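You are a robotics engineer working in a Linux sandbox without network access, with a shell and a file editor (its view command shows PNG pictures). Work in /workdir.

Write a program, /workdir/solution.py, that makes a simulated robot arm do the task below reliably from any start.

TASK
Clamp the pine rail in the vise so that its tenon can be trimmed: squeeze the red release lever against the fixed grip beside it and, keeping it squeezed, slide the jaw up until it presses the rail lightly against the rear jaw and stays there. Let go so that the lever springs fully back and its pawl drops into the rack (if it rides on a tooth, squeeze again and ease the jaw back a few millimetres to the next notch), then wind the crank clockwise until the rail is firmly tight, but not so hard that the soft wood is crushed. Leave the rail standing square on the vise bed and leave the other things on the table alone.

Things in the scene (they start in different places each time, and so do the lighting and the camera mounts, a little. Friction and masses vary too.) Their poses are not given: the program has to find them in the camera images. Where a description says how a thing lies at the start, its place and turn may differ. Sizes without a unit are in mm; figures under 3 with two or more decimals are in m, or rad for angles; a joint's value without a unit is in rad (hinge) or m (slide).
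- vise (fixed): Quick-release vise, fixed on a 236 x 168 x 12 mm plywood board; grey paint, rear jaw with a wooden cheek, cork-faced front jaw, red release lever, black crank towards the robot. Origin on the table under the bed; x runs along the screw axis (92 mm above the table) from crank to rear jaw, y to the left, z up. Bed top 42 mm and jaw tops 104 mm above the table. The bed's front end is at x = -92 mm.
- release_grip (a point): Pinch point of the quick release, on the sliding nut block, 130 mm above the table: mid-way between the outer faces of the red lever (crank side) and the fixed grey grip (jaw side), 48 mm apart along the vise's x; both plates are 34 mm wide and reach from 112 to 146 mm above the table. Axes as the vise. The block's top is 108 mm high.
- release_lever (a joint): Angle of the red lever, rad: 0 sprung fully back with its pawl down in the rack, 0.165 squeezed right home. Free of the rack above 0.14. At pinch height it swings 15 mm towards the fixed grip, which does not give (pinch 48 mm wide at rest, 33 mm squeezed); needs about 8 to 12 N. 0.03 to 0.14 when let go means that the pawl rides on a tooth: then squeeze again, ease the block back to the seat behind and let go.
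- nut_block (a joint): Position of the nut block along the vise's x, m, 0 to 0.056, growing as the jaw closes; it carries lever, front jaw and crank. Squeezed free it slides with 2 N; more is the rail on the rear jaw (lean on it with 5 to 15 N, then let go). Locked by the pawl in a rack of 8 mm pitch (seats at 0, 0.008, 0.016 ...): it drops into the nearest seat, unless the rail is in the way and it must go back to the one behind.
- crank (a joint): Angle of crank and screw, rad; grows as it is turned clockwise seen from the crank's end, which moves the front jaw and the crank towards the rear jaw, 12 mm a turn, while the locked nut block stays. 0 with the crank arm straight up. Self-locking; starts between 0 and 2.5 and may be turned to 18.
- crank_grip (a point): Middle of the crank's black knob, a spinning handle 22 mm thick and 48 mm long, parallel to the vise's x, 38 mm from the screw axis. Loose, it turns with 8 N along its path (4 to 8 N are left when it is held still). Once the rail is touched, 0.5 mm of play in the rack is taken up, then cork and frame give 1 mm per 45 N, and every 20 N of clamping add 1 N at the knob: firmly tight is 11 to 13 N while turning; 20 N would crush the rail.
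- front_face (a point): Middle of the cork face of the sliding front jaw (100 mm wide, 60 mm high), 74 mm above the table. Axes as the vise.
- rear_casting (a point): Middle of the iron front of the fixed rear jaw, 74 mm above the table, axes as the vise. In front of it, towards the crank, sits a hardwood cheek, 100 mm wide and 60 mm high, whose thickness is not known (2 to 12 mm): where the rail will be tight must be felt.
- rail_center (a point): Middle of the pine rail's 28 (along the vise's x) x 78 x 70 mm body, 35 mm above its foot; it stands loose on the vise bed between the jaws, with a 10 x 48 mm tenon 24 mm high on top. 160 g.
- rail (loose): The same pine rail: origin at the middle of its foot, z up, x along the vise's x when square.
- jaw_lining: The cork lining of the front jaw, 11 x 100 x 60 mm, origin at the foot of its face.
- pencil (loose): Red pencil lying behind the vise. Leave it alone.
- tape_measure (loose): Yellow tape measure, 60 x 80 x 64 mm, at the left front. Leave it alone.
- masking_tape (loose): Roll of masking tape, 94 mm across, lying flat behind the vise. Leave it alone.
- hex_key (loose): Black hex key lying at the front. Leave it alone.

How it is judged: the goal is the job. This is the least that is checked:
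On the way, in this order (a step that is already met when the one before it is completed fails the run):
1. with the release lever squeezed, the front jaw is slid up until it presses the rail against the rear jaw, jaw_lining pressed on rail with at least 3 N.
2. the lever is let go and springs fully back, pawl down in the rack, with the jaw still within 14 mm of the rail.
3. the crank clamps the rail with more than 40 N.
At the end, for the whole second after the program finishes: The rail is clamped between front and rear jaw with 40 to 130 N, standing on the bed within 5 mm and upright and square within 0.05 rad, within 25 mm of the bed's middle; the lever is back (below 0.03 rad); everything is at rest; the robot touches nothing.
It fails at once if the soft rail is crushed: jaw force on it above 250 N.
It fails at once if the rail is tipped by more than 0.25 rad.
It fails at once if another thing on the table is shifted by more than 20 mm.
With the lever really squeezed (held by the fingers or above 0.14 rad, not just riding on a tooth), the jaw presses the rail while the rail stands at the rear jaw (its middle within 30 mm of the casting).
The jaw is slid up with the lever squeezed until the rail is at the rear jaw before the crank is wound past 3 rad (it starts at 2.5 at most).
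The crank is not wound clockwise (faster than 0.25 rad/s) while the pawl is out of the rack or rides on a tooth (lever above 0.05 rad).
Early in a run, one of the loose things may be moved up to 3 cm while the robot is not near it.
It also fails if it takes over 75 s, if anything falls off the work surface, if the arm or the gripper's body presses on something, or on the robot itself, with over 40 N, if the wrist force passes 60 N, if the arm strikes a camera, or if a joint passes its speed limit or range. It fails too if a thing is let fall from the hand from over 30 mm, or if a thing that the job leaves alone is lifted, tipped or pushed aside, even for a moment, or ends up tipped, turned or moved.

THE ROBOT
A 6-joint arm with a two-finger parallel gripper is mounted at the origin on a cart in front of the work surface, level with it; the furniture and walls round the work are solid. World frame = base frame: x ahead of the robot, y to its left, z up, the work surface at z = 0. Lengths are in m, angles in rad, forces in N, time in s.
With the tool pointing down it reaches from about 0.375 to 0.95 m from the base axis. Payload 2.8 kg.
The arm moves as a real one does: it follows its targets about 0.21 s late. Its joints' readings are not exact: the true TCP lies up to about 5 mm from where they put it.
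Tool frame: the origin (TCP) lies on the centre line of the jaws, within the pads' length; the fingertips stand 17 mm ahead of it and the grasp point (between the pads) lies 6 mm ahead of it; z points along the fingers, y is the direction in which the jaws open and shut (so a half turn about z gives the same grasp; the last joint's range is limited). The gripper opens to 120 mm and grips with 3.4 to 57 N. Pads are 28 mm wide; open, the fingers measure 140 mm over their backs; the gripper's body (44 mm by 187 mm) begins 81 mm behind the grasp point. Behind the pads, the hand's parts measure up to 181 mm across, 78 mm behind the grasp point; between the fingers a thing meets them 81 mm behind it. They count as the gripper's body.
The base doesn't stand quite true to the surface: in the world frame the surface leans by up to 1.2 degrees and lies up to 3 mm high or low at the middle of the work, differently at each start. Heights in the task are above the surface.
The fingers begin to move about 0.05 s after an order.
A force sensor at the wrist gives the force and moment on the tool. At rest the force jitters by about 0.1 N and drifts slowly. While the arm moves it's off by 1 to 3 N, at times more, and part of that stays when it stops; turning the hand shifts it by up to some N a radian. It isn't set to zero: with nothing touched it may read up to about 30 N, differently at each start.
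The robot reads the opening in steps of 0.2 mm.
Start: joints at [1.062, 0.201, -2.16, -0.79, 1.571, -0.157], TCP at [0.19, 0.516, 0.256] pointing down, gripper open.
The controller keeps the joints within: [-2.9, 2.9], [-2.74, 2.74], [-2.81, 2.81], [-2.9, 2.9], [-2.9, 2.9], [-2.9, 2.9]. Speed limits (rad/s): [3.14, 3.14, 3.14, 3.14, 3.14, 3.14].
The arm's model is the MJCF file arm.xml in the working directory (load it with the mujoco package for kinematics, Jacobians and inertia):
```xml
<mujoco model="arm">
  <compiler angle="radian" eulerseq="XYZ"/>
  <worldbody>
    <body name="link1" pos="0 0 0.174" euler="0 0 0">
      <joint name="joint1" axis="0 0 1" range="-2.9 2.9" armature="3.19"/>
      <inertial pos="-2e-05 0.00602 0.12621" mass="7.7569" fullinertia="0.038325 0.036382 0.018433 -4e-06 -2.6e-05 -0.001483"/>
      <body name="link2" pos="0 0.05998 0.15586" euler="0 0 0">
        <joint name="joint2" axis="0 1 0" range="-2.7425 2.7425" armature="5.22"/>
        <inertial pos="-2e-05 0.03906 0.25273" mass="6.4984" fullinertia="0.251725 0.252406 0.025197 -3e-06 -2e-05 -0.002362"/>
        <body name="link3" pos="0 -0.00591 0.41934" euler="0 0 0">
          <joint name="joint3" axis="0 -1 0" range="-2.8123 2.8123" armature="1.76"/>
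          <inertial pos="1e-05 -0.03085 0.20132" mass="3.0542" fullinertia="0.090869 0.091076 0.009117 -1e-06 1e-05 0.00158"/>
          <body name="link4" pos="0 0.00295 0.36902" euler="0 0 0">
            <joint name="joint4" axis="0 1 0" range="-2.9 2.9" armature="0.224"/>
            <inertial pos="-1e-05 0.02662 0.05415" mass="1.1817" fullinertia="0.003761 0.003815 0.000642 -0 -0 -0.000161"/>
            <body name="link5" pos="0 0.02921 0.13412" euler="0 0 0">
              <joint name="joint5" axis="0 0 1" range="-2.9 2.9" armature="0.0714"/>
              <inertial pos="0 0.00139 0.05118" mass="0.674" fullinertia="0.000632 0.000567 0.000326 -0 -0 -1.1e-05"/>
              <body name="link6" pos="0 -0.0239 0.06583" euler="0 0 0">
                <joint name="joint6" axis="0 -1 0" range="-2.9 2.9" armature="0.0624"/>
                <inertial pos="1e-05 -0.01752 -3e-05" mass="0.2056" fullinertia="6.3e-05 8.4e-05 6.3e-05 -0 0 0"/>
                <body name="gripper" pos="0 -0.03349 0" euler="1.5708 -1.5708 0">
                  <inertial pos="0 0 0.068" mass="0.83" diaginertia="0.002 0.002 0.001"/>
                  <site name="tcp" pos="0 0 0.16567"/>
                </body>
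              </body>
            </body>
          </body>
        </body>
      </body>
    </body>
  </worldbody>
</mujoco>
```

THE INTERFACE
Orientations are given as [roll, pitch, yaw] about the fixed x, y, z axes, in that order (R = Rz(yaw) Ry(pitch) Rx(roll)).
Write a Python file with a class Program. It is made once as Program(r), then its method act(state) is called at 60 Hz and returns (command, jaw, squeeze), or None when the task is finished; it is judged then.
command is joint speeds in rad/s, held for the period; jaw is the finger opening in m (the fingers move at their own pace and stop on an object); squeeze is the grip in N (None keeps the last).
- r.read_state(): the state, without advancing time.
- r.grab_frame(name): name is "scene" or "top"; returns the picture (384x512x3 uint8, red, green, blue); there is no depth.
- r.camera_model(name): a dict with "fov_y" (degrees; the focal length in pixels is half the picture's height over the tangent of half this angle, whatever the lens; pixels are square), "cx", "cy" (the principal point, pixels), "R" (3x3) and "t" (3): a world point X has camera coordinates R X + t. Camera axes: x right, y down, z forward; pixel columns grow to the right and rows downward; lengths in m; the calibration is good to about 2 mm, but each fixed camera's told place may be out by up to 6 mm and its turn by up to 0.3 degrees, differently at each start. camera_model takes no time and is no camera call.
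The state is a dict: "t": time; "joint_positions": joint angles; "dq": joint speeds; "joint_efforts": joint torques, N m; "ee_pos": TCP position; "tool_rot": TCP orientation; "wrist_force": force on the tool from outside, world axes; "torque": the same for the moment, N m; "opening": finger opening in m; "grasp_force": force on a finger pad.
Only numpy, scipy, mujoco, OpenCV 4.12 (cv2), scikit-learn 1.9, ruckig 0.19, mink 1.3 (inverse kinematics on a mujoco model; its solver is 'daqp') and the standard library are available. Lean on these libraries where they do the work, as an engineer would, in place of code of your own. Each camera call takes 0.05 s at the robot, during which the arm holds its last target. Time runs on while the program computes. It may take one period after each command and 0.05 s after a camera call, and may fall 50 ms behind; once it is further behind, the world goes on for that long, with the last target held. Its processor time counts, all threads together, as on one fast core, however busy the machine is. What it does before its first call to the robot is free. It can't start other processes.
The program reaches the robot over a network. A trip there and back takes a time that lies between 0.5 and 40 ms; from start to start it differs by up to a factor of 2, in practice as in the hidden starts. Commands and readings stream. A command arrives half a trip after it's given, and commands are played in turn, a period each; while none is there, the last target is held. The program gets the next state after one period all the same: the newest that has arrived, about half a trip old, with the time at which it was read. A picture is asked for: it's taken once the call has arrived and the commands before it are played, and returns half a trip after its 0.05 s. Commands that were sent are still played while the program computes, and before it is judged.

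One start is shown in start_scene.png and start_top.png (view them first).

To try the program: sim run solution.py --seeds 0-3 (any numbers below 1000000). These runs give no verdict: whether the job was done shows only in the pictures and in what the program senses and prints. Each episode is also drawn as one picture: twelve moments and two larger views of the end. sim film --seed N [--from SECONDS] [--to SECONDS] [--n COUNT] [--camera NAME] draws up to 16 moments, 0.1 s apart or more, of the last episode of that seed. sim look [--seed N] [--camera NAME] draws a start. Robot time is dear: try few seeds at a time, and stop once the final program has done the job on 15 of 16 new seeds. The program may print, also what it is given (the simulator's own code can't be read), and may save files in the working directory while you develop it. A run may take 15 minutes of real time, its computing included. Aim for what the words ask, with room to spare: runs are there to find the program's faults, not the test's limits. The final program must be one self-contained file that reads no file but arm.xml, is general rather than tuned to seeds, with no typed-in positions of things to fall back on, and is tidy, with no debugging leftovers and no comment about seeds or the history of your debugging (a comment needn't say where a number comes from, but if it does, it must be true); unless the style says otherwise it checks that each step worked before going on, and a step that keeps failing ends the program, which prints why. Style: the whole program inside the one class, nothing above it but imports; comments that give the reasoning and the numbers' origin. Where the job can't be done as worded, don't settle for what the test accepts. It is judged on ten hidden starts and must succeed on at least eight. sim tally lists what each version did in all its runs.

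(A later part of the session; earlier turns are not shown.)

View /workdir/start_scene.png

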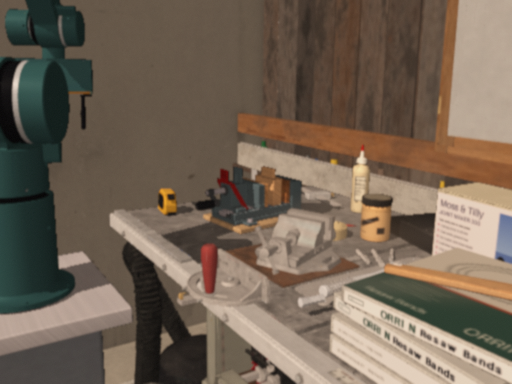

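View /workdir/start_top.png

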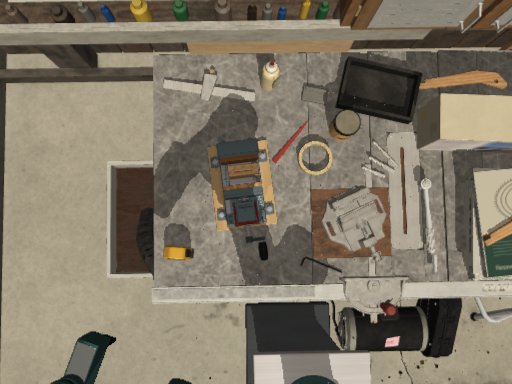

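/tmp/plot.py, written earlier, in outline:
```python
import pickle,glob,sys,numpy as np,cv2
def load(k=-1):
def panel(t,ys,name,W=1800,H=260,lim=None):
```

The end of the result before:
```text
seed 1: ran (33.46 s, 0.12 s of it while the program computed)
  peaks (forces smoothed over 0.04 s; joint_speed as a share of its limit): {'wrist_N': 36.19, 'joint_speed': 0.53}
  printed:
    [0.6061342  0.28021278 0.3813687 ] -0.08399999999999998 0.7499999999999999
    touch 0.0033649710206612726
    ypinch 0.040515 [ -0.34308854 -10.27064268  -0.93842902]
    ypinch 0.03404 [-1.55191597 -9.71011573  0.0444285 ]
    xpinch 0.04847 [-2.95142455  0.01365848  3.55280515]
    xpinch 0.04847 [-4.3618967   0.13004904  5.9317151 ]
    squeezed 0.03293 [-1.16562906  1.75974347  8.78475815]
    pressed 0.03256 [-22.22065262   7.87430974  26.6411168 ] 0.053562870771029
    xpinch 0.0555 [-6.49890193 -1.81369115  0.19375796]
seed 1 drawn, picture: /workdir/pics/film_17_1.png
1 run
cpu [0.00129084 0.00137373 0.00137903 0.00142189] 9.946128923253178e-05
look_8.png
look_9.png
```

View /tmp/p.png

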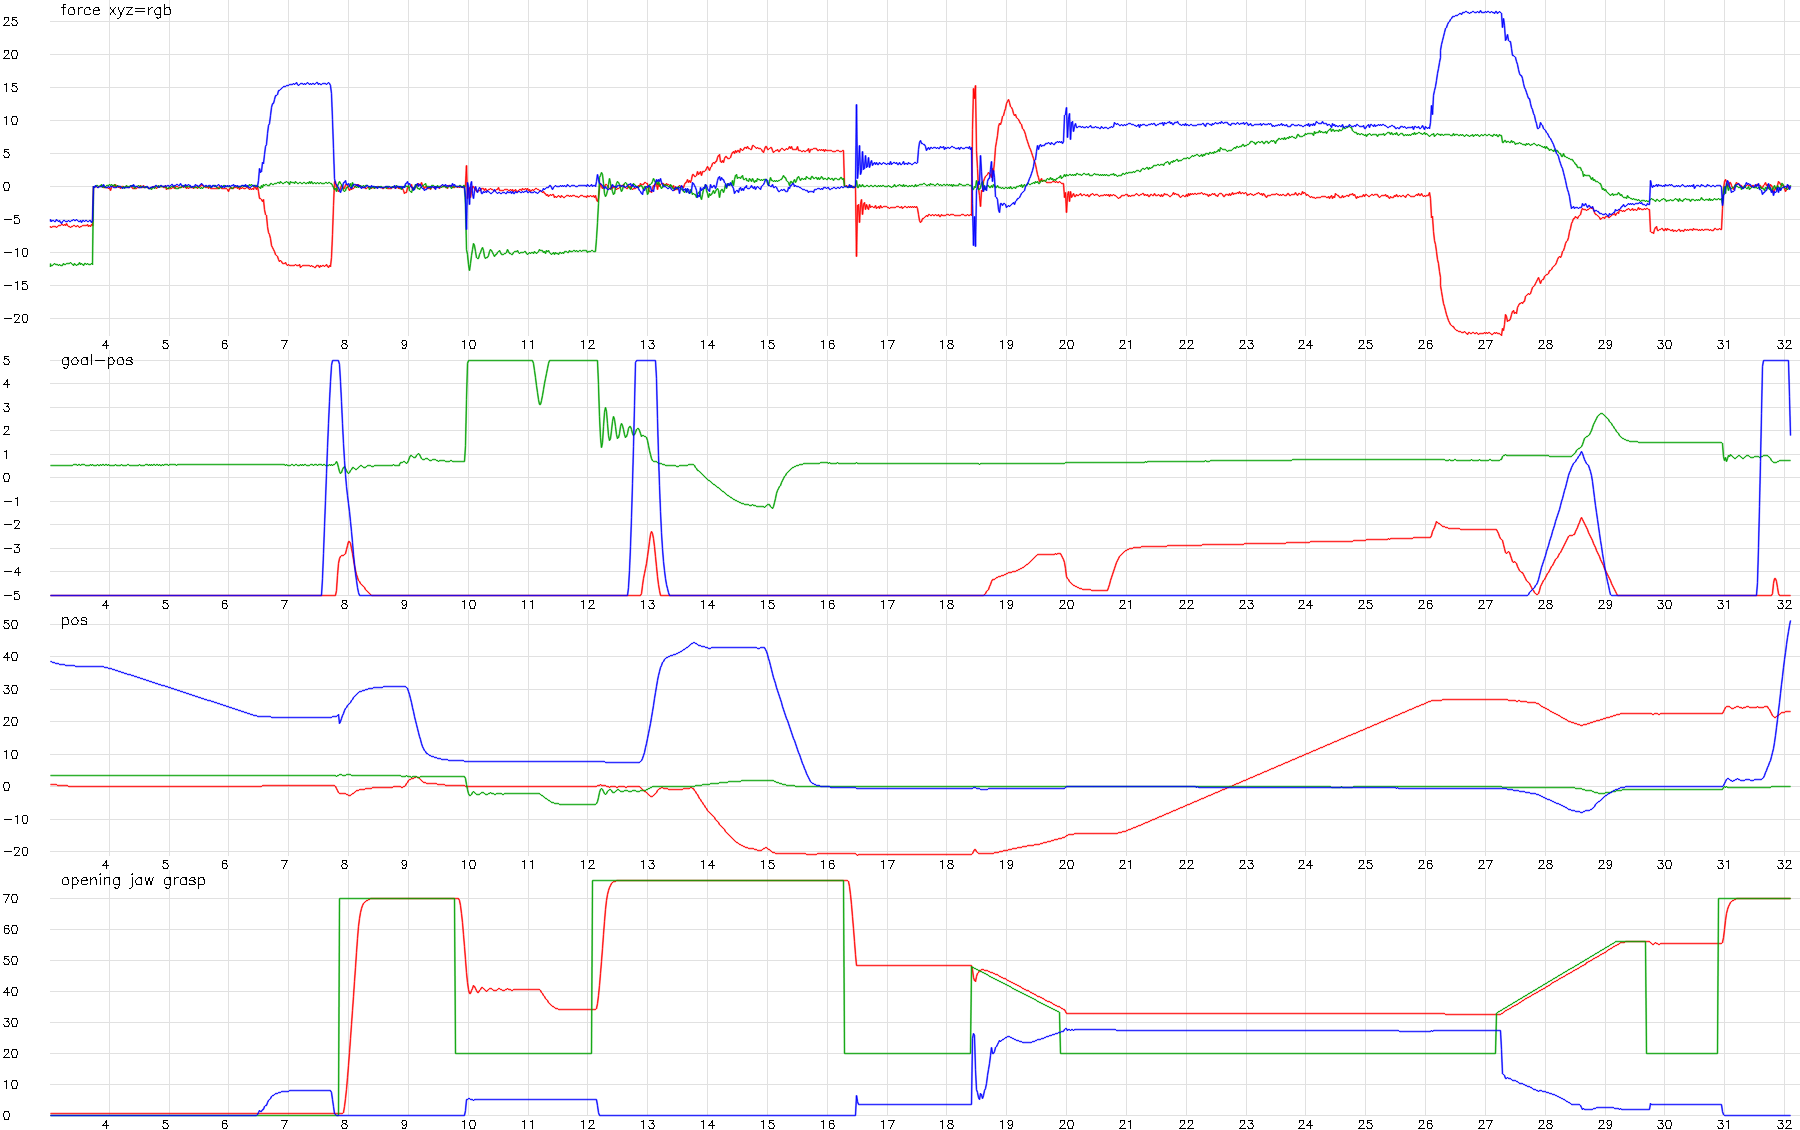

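```bash
cd /workdir; python - <<'E'
import sys; sys.path.insert(0,'/tmp')
from plot import *
import mujoco
np.set_printoptions(precision=4,suppress=True,linewidth=170)
d=load(); t=d['t']
m=mujoco.MjModel.from_xml_path('arm.xml'); D=mujoco.MjData(m)
print(t[:5], d['qc'][0], d['joint_positions'][0])
for T in (0.3,3.6,6.3,7.4,9.7,11,12,16.2,17.3,18.2,20.5,24,27,30.5):
    i=np.searchsorted(t,T); D.qpos[:]=d['joint_positions'][i]; mujoco.mj_forward(m,D)
    J=np.zeros((3,6));Jr=J.copy();mujoco.mj_jacSite(m,D,J,Jr,0)
    c,s=np.cos(d['yaw'][i]),np.sin(d['yaw'][i]);R=np.array([[c,-s,0],[s,c,0],[0,0,1]])
    print(T,'dq',(d['joint_positions'][i]-d['qc'][i])*1e3,'JtF',(J.T@R@d['f'][i]).round(2),'eff',(d['joint_efforts'][i]-D.qfrc_bias).round(2), ((d['pos'][i]-d['goal'][i])*1e3).round(1))
e=(d['joint_positions']-d['qc'])*1e3
cv2.imwrite('/tmp/p.png',np.vstack([panel(t,e.T,'q-qc',H=500,lim=(-40,40)),panel(t,d['torque'].T,'torque')]))
E
```

View /tmp/p.png

View /workdir/pics/film_17_1.png

```text
[0.     0.175  0.1917 0.2083 0.225 ] [ 1.0617  0.2057 -2.1672 -0.7855  1.5709 -0.1574] [ 1.0617  0.2057 -2.1672 -0.7855  1.5709 -0.1574]
0.3 dq [ 8.4561  1.6357  3.9318  1.8375  0.0737 -0.2373] JtF [-3.37  3.62 -7.13  3.22 -1.74 -0.  ] eff [-2.2   0.23 -0.53  0.07 -0.04  0.01] [-2.3  4.   0.5]
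3.6 dq [-0.1131 -5.0889  6.9405 -4.81    0.0399 -0.0064] JtF [-6.88  3.86 -4.73  2.14 -2.7  -0.  ] eff [-10.31  17.85  -7.96  -2.92  -0.47   0.77] [ 5.5 -0.5  6.9]
6.3 dq [-0.1161 -8.0369  7.366  -1.2547  0.0357 -0.0004] JtF [-0.03 -0.03 -0.05  0.02 -0.02 -0.  ] eff [-10.35  18.    -7.89  -3.01  -0.95   0.83] [ 5.5 -0.5  8. ]
7.4 dq [ 0.1083 -7.9546  6.4183 -5.6031 -0.3637 -0.0704] JtF [ 0.69 -7.51 -0.09 -0.56 -0.13 -0.  ] eff [-10.37  24.8   -7.52  -2.76  -0.99   0.78] [ 6.  -0.5  8.5]
9.7 dq [-0.1333 -5.3693  7.2861 -4.5514 -0.5442  0.0021] JtF [ 0.   -0.09  0.09 -0.04  0.    0.  ] eff [-10.4   17.81  -7.87  -3.03  -0.34   0.78] [ 5.9 -0.7  7. ]
11 dq [ -3.8229  -4.8151   6.9235  -4.7195 -14.7089   0.0957] JtF [-6.15  0.52 -0.22  0.13 -2.26 -0.  ] eff [-4.96 17.3  -7.93 -3.03  1.58  0.74] [ 5.4 -6.1  6.6]
12 dq [ -3.8749  -4.6733   7.3988  -4.4473 -14.4998   4.0611] JtF [-5.97 -0.04 -0.21  0.08 -2.22 -0.  ] eff [-4.59 16.37 -9.01 -3.21  1.56 -0.83] [ 5.6 -6.1  6.6]
16.2 dq [-0.135  -5.223   6.8993 -4.8311  0.0864 -0.0152] JtF [ 0.48 -0.8   2.76 -1.1   0.36  0.  ] eff [-10.12  17.8   -7.79  -2.99   0.32  -0.78] [ 5.8 -0.6  6.6]
17.3 dq [-0.0934 -5.2997  6.2555 -4.657  -0.1799 -0.0565] JtF [ 0.22 -1.45 -0.37 -0.03 -0.02  0.  ] eff [-10.    21.93  -7.2   -2.97   0.27  -0.75] [ 5.4 -0.6  6.3]
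18.2 dq [-0.0276 -4.6098  7.021  -4.4969 -0.2485 -0.0538] JtF [ 0.37 -2.48 -0.31 -0.17 -0.01  0.  ] eff [-10.12  19.46  -8.5   -3.25   0.32  -0.78] [ 5.7 -0.6  6.2]
20.5 dq [ -0.9482  -6.4485   1.5914 -12.1714   1.6486  -1.3539] JtF [ 1.1  -5.02  2.66 -1.54  0.38  0.  ] eff [-6.55 21.64  6.6   3.9   0.04 -0.01] [ 4.8 -0.6  6.8]
24 dq [ -3.8965  -8.682   -4.176  -14.0712   8.4738  -4.9776] JtF [ 4.98 -5.42  2.6  -1.48  1.76  0.  ] eff [ 4.1  22.13  6.88  3.32 -0.51  1.1 ] [ 2.8 -0.8  6.5]
27 dq [-3.5025 -9.2821 -2.9821 -8.2369  7.4534 -4.2265] JtF [  5.69 -12.59  -1.57  -0.35   1.35   0.  ] eff [ 4.07 29.01 11.12  2.23 -0.72  0.99] [ 2.2 -0.7  6.3]
30.5 dq [-0.0757 -5.4051  5.9561 -5.2748 -4.3689 -0.1583] JtF [-1.15  1.12 -3.33  1.37 -0.6  -0.  ] eff [ 10.73 -19.45   1.36  -4.36  -0.41   0.94] [ 5.3 -1.5  6.8]
```

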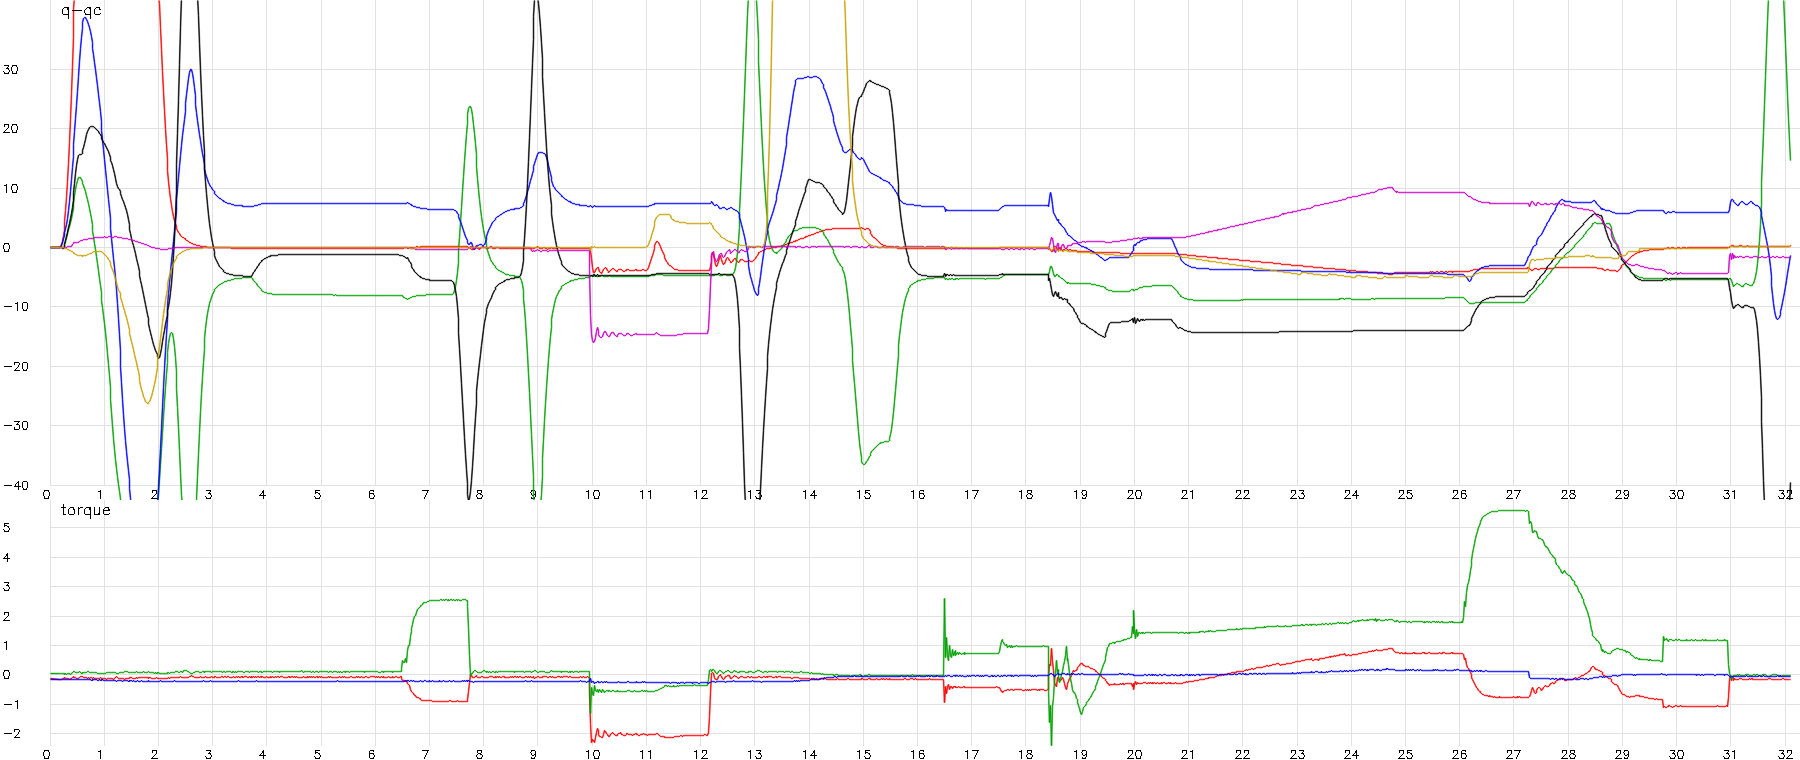

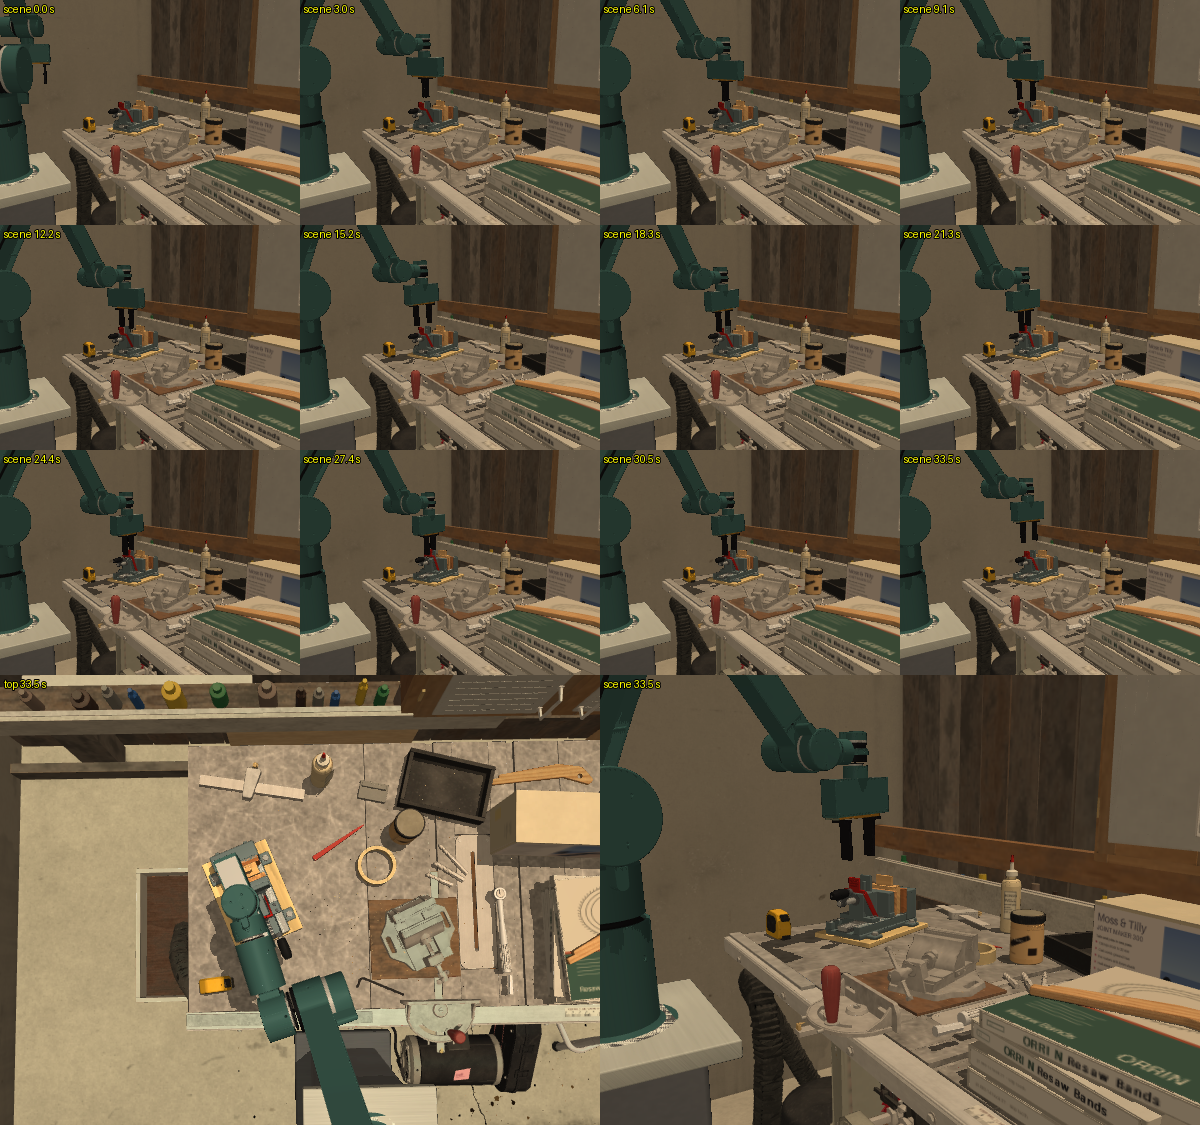

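```bash
cd /workdir; cat > /tmp/ident.py <<'E'
import sys; sys.path.insert(0,'/tmp')
from plot import *
import mujoco
from scipy import signal, optimize
np.set_printoptions(precision=4,suppress=True,linewidth=170)
d=load(int(sys.argv[1])); t=d['t']
m=mujoco.MjModel.from_xml_path('arm.xml'); D=mujoco.MjData(m)
E=[];X=[]
for i in range(len(t)):
    D.qpos[:]=d['joint_positions'][i]; D.qvel[:]=d['dq'][i]; mujoco.mj_forward(m,D)
    E.append(d['joint_efforts'][i]-D.qfrc_bias)
E=np.array(E); q=d['joint_positions']; qc=d['qc']+ (q-d['qc'])[np.searchsorted(t,3.7)]
def filt(x,p):
    tt=np.arange(len(x))/60; y=np.stack([np.interp(tt-p[0],tt,c) for c in x.T],1)
    for tau in p[1:]:
        a=np.exp(-1/60/abs(tau)); y=signal.lfilter([1-a],[1,-a],y-y[0],axis=0)+y[0]
    return y
mk=((t>1)&(t<3.7))
o=optimize.least_squares(lambda p:(filt(qc,p)-q)[mk][:,[0,1,3]].ravel(),[.05,.1,.03]);print(o.x,np.std(o.fun))
qf=filt(qc,o.x)
if __name__=='__main__':
  P=[]
  for j in range(4):
    P.append(panel(t[60:],[E[60:,j],np.clip((qf-q)[60:,j]*1e3,-20,20),np.clip(np.gradient(qf[:,j])[60:]*60*100,-20,20)],'j%d eff(r) err mrad(g) vel*100(b)'%(j+1),H=300))
  cv2.imwrite('/tmp/p.png',np.vstack(P))
E
python /tmp/ident.py -1
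```

View /tmp/p.png

```text
[0.1008 0.0719 0.0718] 0.0025144567575992476
```

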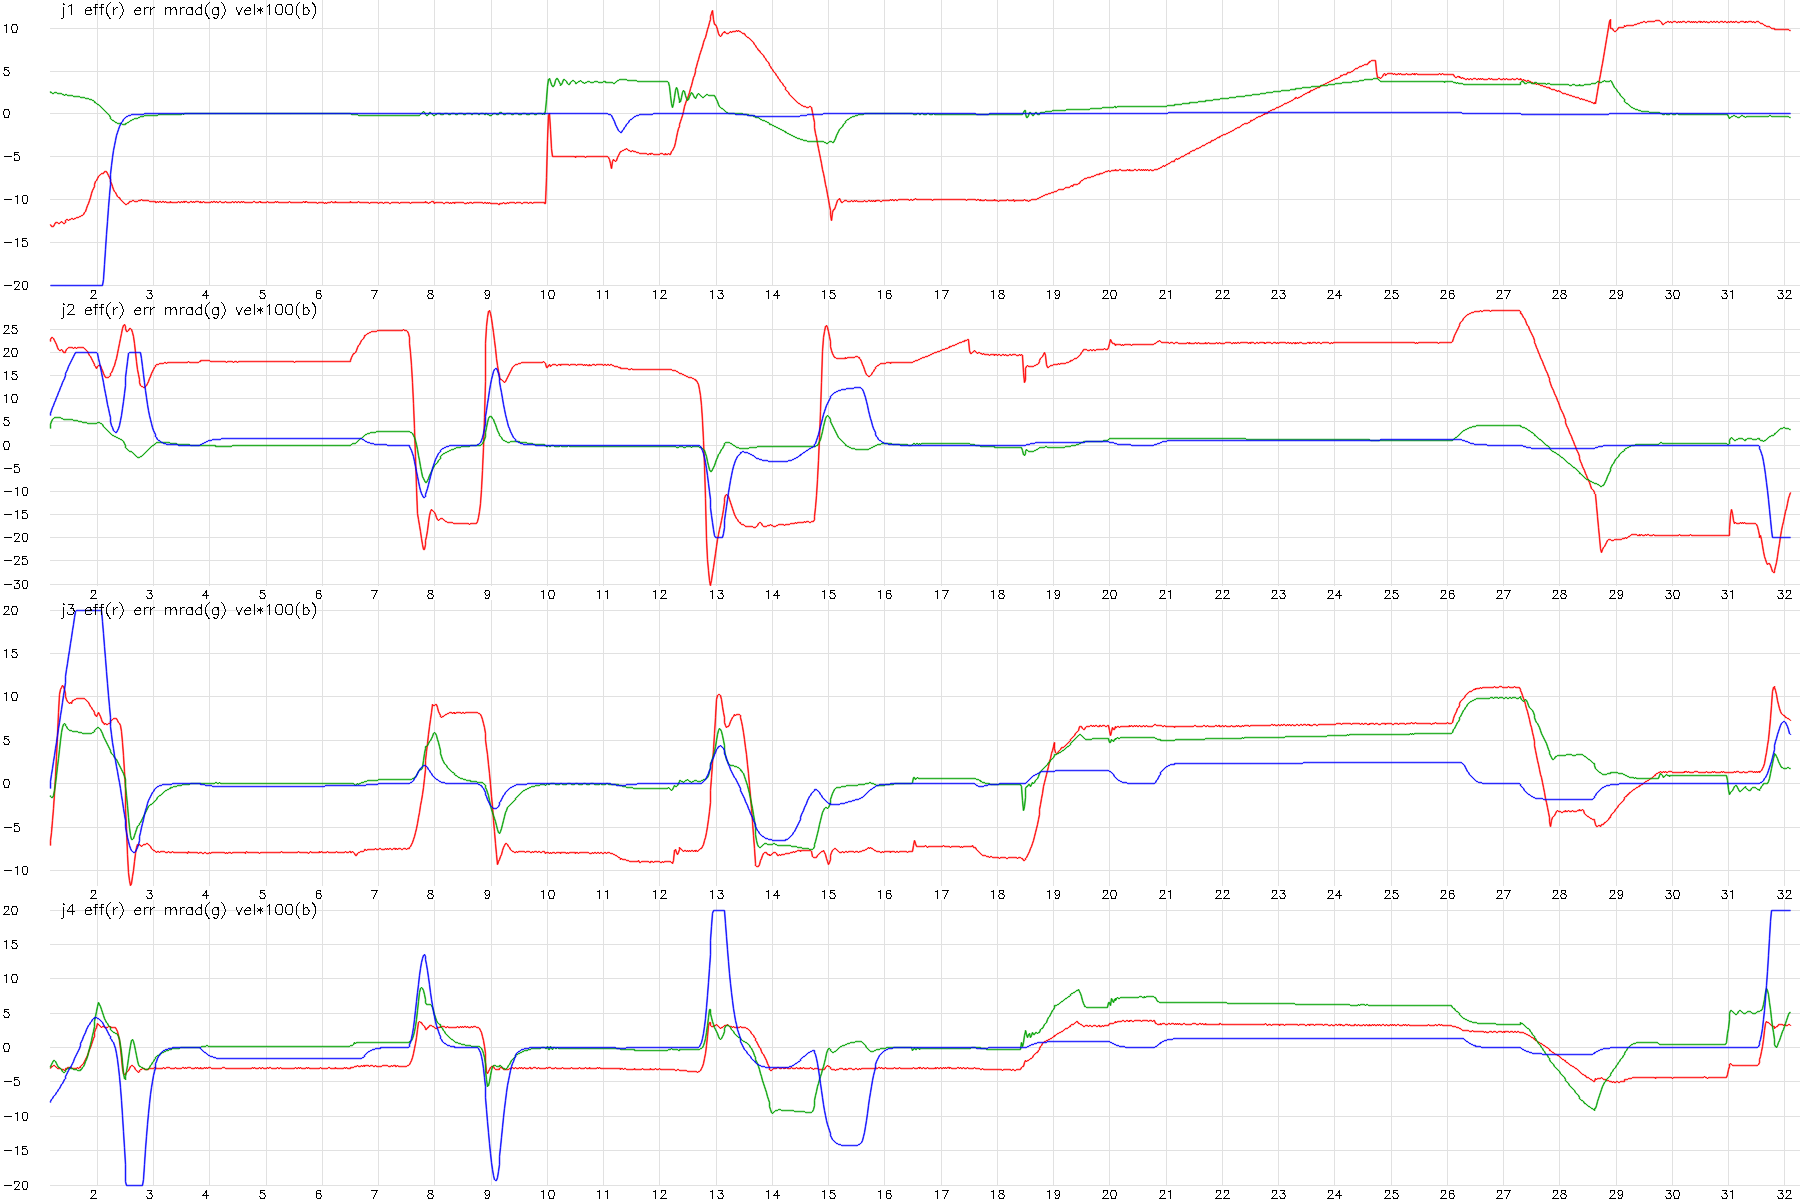

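```bash
cd /workdir; cat > exp2.py <<'E'

    COMPLIANCE = np.array([0.65, 0.4, 1.0, 2.0, 6.5, 5.0]) * 1e-3
    ACROSS = Rotation.from_euler('xyz', [np.pi, 0, 0])
    ALONG = Rotation.from_euler('xyz', [np.pi, 0, np.pi / 2])

    def give(self, held, gain=2.0):
        site = self.arm.model.site("tcp").id
        jac = np.zeros((3, 6))
        mujoco.mj_jacSite(self.arm.model, self.arm.data, jac, None, site)
        jac = self.axes.as_matrix().T @ jac
        return gain * self.DT * held @ (jac * self.COMPLIANCE) @ jac.T @ held @ self.force()

    def shift_frame(self, offset):
        self.origin = self.origin + self.axes.apply(offset)
        self.goal = self.goal - offset

    def close_lightly(self, width):
        self.squeeze = 3.4
        self.jaw = self.state['opening']
        while self.jaw > max(width - 0.006, self.state['opening'] - 0.012):
            self.jaw -= 0.06 * self.DT
            yield from self.step()
        self.jaw = 0.0
        yield from self.wait(0.25)

    def open_to(self, width, speed=0.06):
        self.jaw = self.state['opening']
        while self.jaw < width:
            self.jaw = min(width, self.jaw + speed * self.DT)
            yield from self.step()
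        yield from self.wait(0.2)

    def gauge(self):
        yield from self.close_lightly(0.033)
        side = np.sign(self.force()[0])
        seen = [(self.state['opening'], self.position()[0])]
        start = self.goal[0]
        while side * self.force()[0] > 2.0 and abs(self.goal[0] - start) < 0.025:
            self.goal = self.goal + side * 0.008 * self.DT * self.X
            yield from self.step()
            seen.append((self.state['opening'], self.position()[0]))
        width, x = min(seen[::-1], key=lambda s: s[0])
        print('gauge %.1f t=%.1f'%(width*1e3,self.state['t']), (x + width / 2 - 0.024)*1e3, self.force())
        return width, x + width / 2 - 0.024

    def block(self):
        return self.position()[0] + self.state['opening'] / 2 - 0.024

    def squeeze_lever(self):
        self.jaw = self.state['opening']
        yield from self.wait(0.1)
        self.squeeze = 25
        while self.jaw > 0.032:
            self.jaw -= 0.012 * self.DT
            self.goal = self.goal + 0.006 * self.DT * self.X + self.give(np.diag([0, 1, 1]))
            yield from self.step()
        self.jaw = 0.02
        for _ in range(20):
            self.goal = self.goal + self.give(np.diag([0, 1, 1]))
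            yield from self.step()
        print('squeezed', self.state['opening'], self.force())

    def slide(self, speed):
        self.goal = self.goal + speed * self.DT * self.X + self.give(np.diag([0, 1, 1]))
        yield from self.step()

    def job(self):
        self.look()
        self.jaw=0.0
        gx=self.pinch_x+0.021
        yield from self.move([gx,0,0.22],self.ACROSS)
        yield from self.move([gx,0,0.185])
        yield from self.wait(0.7)
        self.arm.update(self.state['joint_positions']); self.goal=self.position()
        yield from self.move([gx,0,0.146+0.017+0.014])
        yield from self.wait(0.5)
        yield from self.zero()
        while self.force()[2]<2.5 and self.goal[2]>0.146:
            self.goal=self.goal-self.Z*0.007*self.DT
            yield from self.step()
        z=self.position()[2]; print('touch',z-0.163)
        self.shift_frame((z-0.163)*self.Z)
        yield from self.move([gx,0,0.173])
        yield from self.wait(0.2)
        self.jaw=0.07
        yield from self.wait(0.4)
        yield from self.move([gx,0,0.146])
        yield from self.wait(0.5)
        yield from self.zero()
        yield from self.close_lightly(0.034)
        print('ypinch',self.state['opening'],self.force())
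        y=self.position()[1]+np.sign(self.force()[1])*(self.state['opening']-0.034)/2
        self.shift_frame(y*self.Y); print('y',y)
        yield from self.open_to(0.076,0.15)
        yield from self.move([gx,0,0.185])
        yield from self.move([self.pinch_x,0,0.185],self.ALONG)
        yield from self.move([self.pinch_x,0,0.139],speed=.06)
        yield from self.wait(0.5)
        yield from self.zero()
        width,x=yield from self.gauge()
        self.shift_frame((x-self.pinch_x)*self.X)
        seat0=self.pinch_x+(0.004 if width<0.046 else 0)
        yield from self.squeeze_lever()
        earliest=0.030-0.0748-self.LEAD*self.angle
        while self.force()[0]>-5.5 and self.block()<earliest+0.02:
            yield from self.slide(0.015 if self.block()<earliest-0.007 else 0.004)
        for _ in range(50):
            yield from self.slide(0.001 if self.force()[0]>-8 else 0)
        pressed=self.block(); lean=-self.force()[0]
        print('pressed',self.state['opening'],self.force(),'travel',(pressed-self.pinch_x)*1e3,'past earliest',(pressed-earliest)*1e3,'phase',(pressed-seat0)%0.008*1e3)
        behind=pressed-(pressed-seat0)%0.008
        for k in range(3):
            yield from self.open_to(0.068,0.03)
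            yield from self.move([pressed-0.002 if k==0 else behind,0,0.139],speed=.03)
            yield from self.wait(0.3)
            width,x=yield from self.gauge()
            if width>0.046: break
            yield from self.squeeze_lever()
            for _ in range(240):
                e=behind-0.0005-self.block()
                if abs(e)<0.0005: break
                yield from self.slide(np.clip(2*e,-0.006,0.006))
            for _ in range(20): yield from self.slide(0)
            print('eased',(self.block()-behind)*1e3)
        print('gap',(pressed-x)*1e3,'seat',(x-seat0)*1e3)
        yield from self.open_to(0.068,0.1)
        yield from self.move([x,0,0.19])
        self.jaw=0.045
        hand=np.array([0,0,0.006])
        knob=self.knob_at(x,self.angle)
        yield from self.move([knob[0],knob[1],0.19],self.ACROSS)
        yield from self.move(knob+hand,speed=.1)
        yield from self.wait(0.5)
        yield from self.zero()
        yield from self.close_lightly(0.022)
        self.squeeze=40
        yield from self.wait(0.4)
        print('knob',self.state['opening'],self.force(),(self.position()-hand-knob)*1e3)
        tight=self.angle+(pressed-x+0.0005+(85-lean)/45000)/self.LEAD
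        print('angle',self.angle,'tight',tight)
        lead=self.angle; off=np.zeros(3); w=0; fs=[]
        while True:
            p=self.position()-hand
            a=np.arctan2(-p[1],p[2]-self.AXIS_Z)
            self.angle+=(a-self.angle+np.pi)%(2*np.pi)-np.pi
            tan=np.array([0,-np.cos(a),-np.sin(a)])
            fs.append(-self.force()@tan)
            self.dbg=(tight,lead,fs[-1],self.force()@[0,-np.sin(a),np.cos(a)],self.force()[0],np.hypot(p[1],p[2]-self.AXIS_Z))
            if self.angle>tight+0.3 or np.mean(fs[-15:])>15 or np.linalg.norm(self.force())>45: break
            w+=np.clip((0.6 if self.angle<tight-1.2 else 0.35)-w,-self.DT,self.DT)
            lead+=w*self.DT
            off+=self.give(np.eye(3)-np.outer(tan,tan))
            self.goal=self.knob_at(x,lead)+hand+off
            yield from self.step()
        print('end',self.angle,np.mean(fs[-15:]),self.state['t'])
        self.dbg=0
        yield from self.wait(0.5)
        for _ in range(40):
            self.goal=self.goal+self.give(np.eye(3))
            yield from self.step()
        yield from self.open_to(0.04)
        yield from self.move([self.goal[0],self.goal[1],0.22],speed=.15)
        yield from self.wait(0.3)
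E
cat base.py exp2.py logmix.py > dev.py; sim run dev.py --seeds 0
cat > /tmp/crank.py <<'E'
import sys; sys.path.insert(0,'/tmp')
from plot import *
P=[]
for k in map(int,sys.argv[1:]):
    L=[l for l in pickle.load(open(sorted(glob.glob('/workdir/data/log_*'))[k],'rb')) if l['dbg']!=0]
    if not L: continue
    g=np.array([l['dbg'] for l in L]); a=np.array([l['angle'] for l in L])
    model=8+np.clip(85+(a-g[:,0])*86,0,None)/20
    P.append(np.hstack([panel(a,[g[:,2],model],'%d tangential, model'%k,W=900,H=300,lim=(4,16)),panel(a,[g[:,3],g[:,4],(g[:,5]-.038)*1e3,(g[:,1]-a)*10],'radial axial dr lead*10',W=900,H=300)]))
cv2.imwrite('/tmp/c.png',np.vstack(P))
E
python /tmp/plot.py -1 3 99; python /tmp/crank.py -1
```

View /tmp/p.png

View /tmp/c.png

```text
seed 0: ran (31.42 s, 0.1 s of it while the program computed)
  peaks (forces smoothed over 0.04 s; joint_speed as a share of its limit): {'wrist_N': 29.86, 'joint_speed': 0.53}
  printed:
    [0.60144958 0.20953721 0.16399278] -0.08649999999999998 1.65
    touch 0.0056094002098937
    ypinch 0.03404 [-0.91131758 -2.85509684  0.59553135]
    y -0.0013887448913886507
    gauge 48.3 t=14.2 -86.32578898228915 [0.4383397  0.15843367 0.30054161]
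    squeezed 0.042365 [ 1.12275725 -0.85716504  0.0478326 ]
    pressed 0.032005 [ -1.98404357   3.52369759 -14.66021488] travel 0.026395220807259867 past earliest -38.522336905973184 phase 0.026395220807259867
    gauge 48.1 t=21.4 -78.63529632465152 [ 0.04199493 -1.81303368  2.6761194 ]
    gap -7.838308454541199 seat 7.8647036753484585
    knob 0.02146 [-0.19267342 -0.34496226 -0.02884161] [-0.11672428 -0.13899627 -0.09446382]
    angle 1.65 tight -1.2263948074465665
    end 1.6521803063410556 -0.0007027324740949401 26.925
seed 0 drawn, picture: /workdir/pics/film_18_0.png
1 run
cpu [0.00129597 0.00129942 0.00133102 0.0014294 ] 0.00011713537907692378
Traceback (most recent call last):
  File "/tmp/crank.py", line 10, in <module>
    cv2.imwrite('/tmp/c.png',np.vstack(P))
                             ~~~~~~~~~^^^
ValueError: need at least one array to concatenate
```

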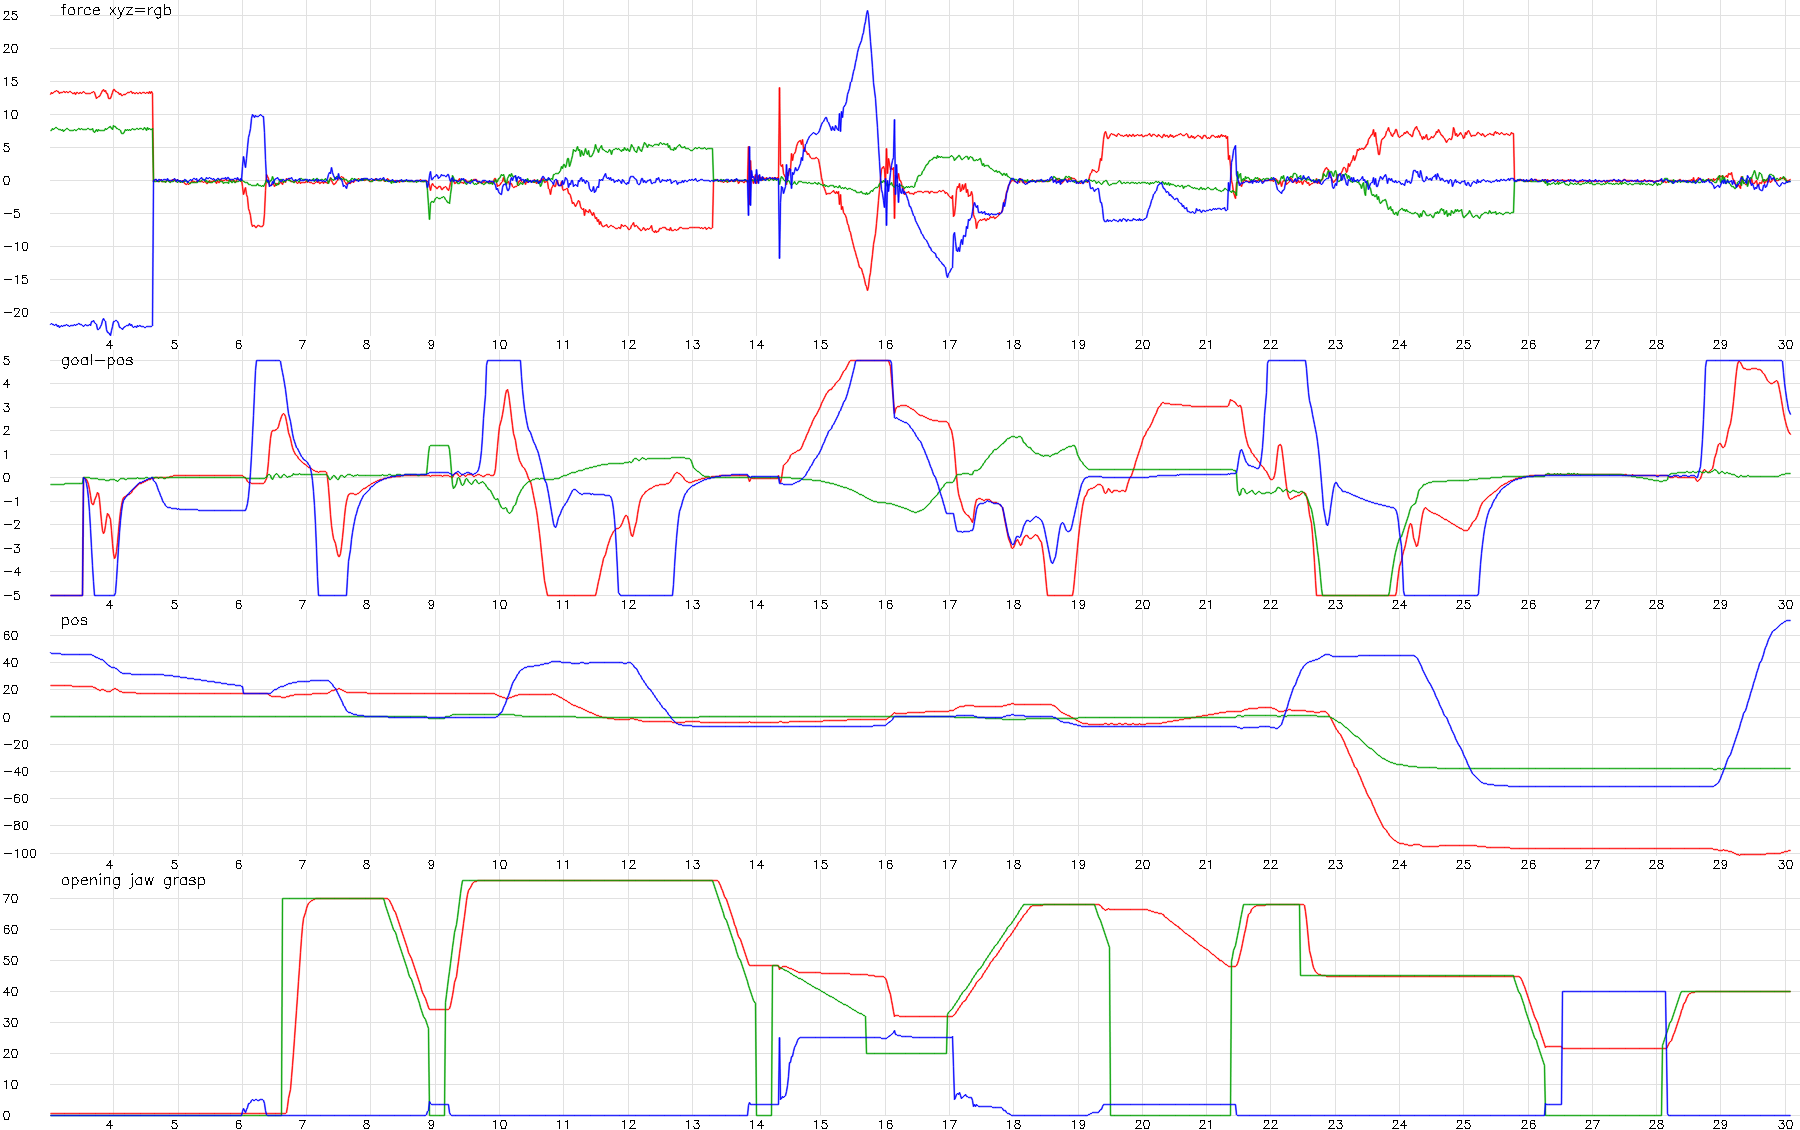

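```text
The path /tmp/c.png does not exist. Please provide a valid path.
```

```bash
cd /workdir; python - <<'E'
s=open('exp2.py').read()
a=s.index("    def close_lightly"); b=s.index("    def open_to")
s=s[:a]+'''    def close_lightly(self):
        self.squeeze = 3.4
        touching = 0
        for _ in range(120):
            self.jaw = self.state['opening'] - 0.007
            yield from self.step()
            touching = touching + 1 if self.state['grasp_force'] > 2 else 0
            if touching > 12: break

'''+s[b:]
s=s.replace("close_lightly(0.033)","close_lightly()").replace("close_lightly(0.034)","close_lightly()").replace("close_lightly(0.022)","close_lightly()")
s=s.replace("""0.008 * self.DT * self.X
""","""0.008 * self.DT * self.X
            self.jaw = self.state['opening'] - 0.003
""")
a=s.index("    def squeeze_lever"); b=s.index("    def slide")
s=s[:a]+'''    def squeeze_lever(self, width, x):
        self.jaw = width + 0.004
        yield from self.wait(0.25)
        self.squeeze = 45
        swing = max(width - 0.033, 0)
        start = self.goal
        end = np.array([x + 0.024 - 0.0165 + 0.003 * swing / 0.015, start[1], start[2] + 0.6 * swing])
        for share in np.linspace(0, 1, 70):
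            self.goal = start + min(1, share * 1.3) * (end - start)
            self.jaw = (1 - share) * (width + 0.004) + share * 0.033
            yield from self.step()
        for _ in range(25):
            self.jaw -= 0.02 * self.DT
            yield from self.slide(0)
        print('squeezed', self.state['opening'], self.force())

'''+s[b:]
s=s.replace("""else 0)
        yield from self.squeeze_lever()""","""else 0)
        yield from self.squeeze_lever(width,self.pinch_x)""").replace("self.squeeze_lever()","self.squeeze_lever(width,x)")
s=s.replace("yield from self.move([pressed-0.002 if k==0 else behind,0,0.139],speed=.03)","yield from self.move([pressed if k==0 else behind,0,0.139],speed=.03)")
s=s.replace("self.squeeze=40","self.squeeze=40; self.jaw=0.01")
open('exp2.py','w').write(s)
E
cat base.py exp2.py logmix.py > dev.py; sim run dev.py --seeds 0;python /tmp/plot.py -1 12 99; python /tmp/crank.py -1
```

View /tmp/p.png

View /tmp/c.png

```text
seed 0: ran (38.53 s, 0.16 s of it while the program computed)
  peaks (forces smoothed over 0.04 s; joint_speed as a share of its limit): {'wrist_N': 23.62, 'joint_speed': 0.53}
  printed:
    [0.60144958 0.20953721 0.16399278] -0.08649999999999998 1.65
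    touch 0.0056094002098937
    ypinch 0.03404 [-1.17204032 -2.49917069  0.98829784]
    y -0.0013944750730036743
    gauge 48.3 t=13.9 -86.32809509641237 [ 0.9294438   0.03698609 -0.73089257]
    squeezed 0.031265 [ 0.02058315 -0.86768797  0.11012881]
    pressed 0.030895 [-2.02237258 -1.67694693 -4.84281335] travel 33.571622013054956 past earliest -4.977110113725487 phase 1.5716220130549545
    gauge 48.3 t=22.3 -54.02194543740488 [-1.53383704  0.57442918  2.74664149]
    gap 1.0935674504598536 seat 32.478054562595105
    knob 0.02146 [ 0.16790989  0.42831905 -0.06207672] [-0.08748963 -0.11100992 -0.09678476]
    angle 1.65 tight 3.4498785018829308
    end 3.751915993673123 14.209196390202106 33.825
seed 0 drawn, picture: /workdir/pics/film_19_0.png
1 run
cpu [0.00128101 0.00129021 0.00129156 0.00133011] 9.840148872679079e-05
```

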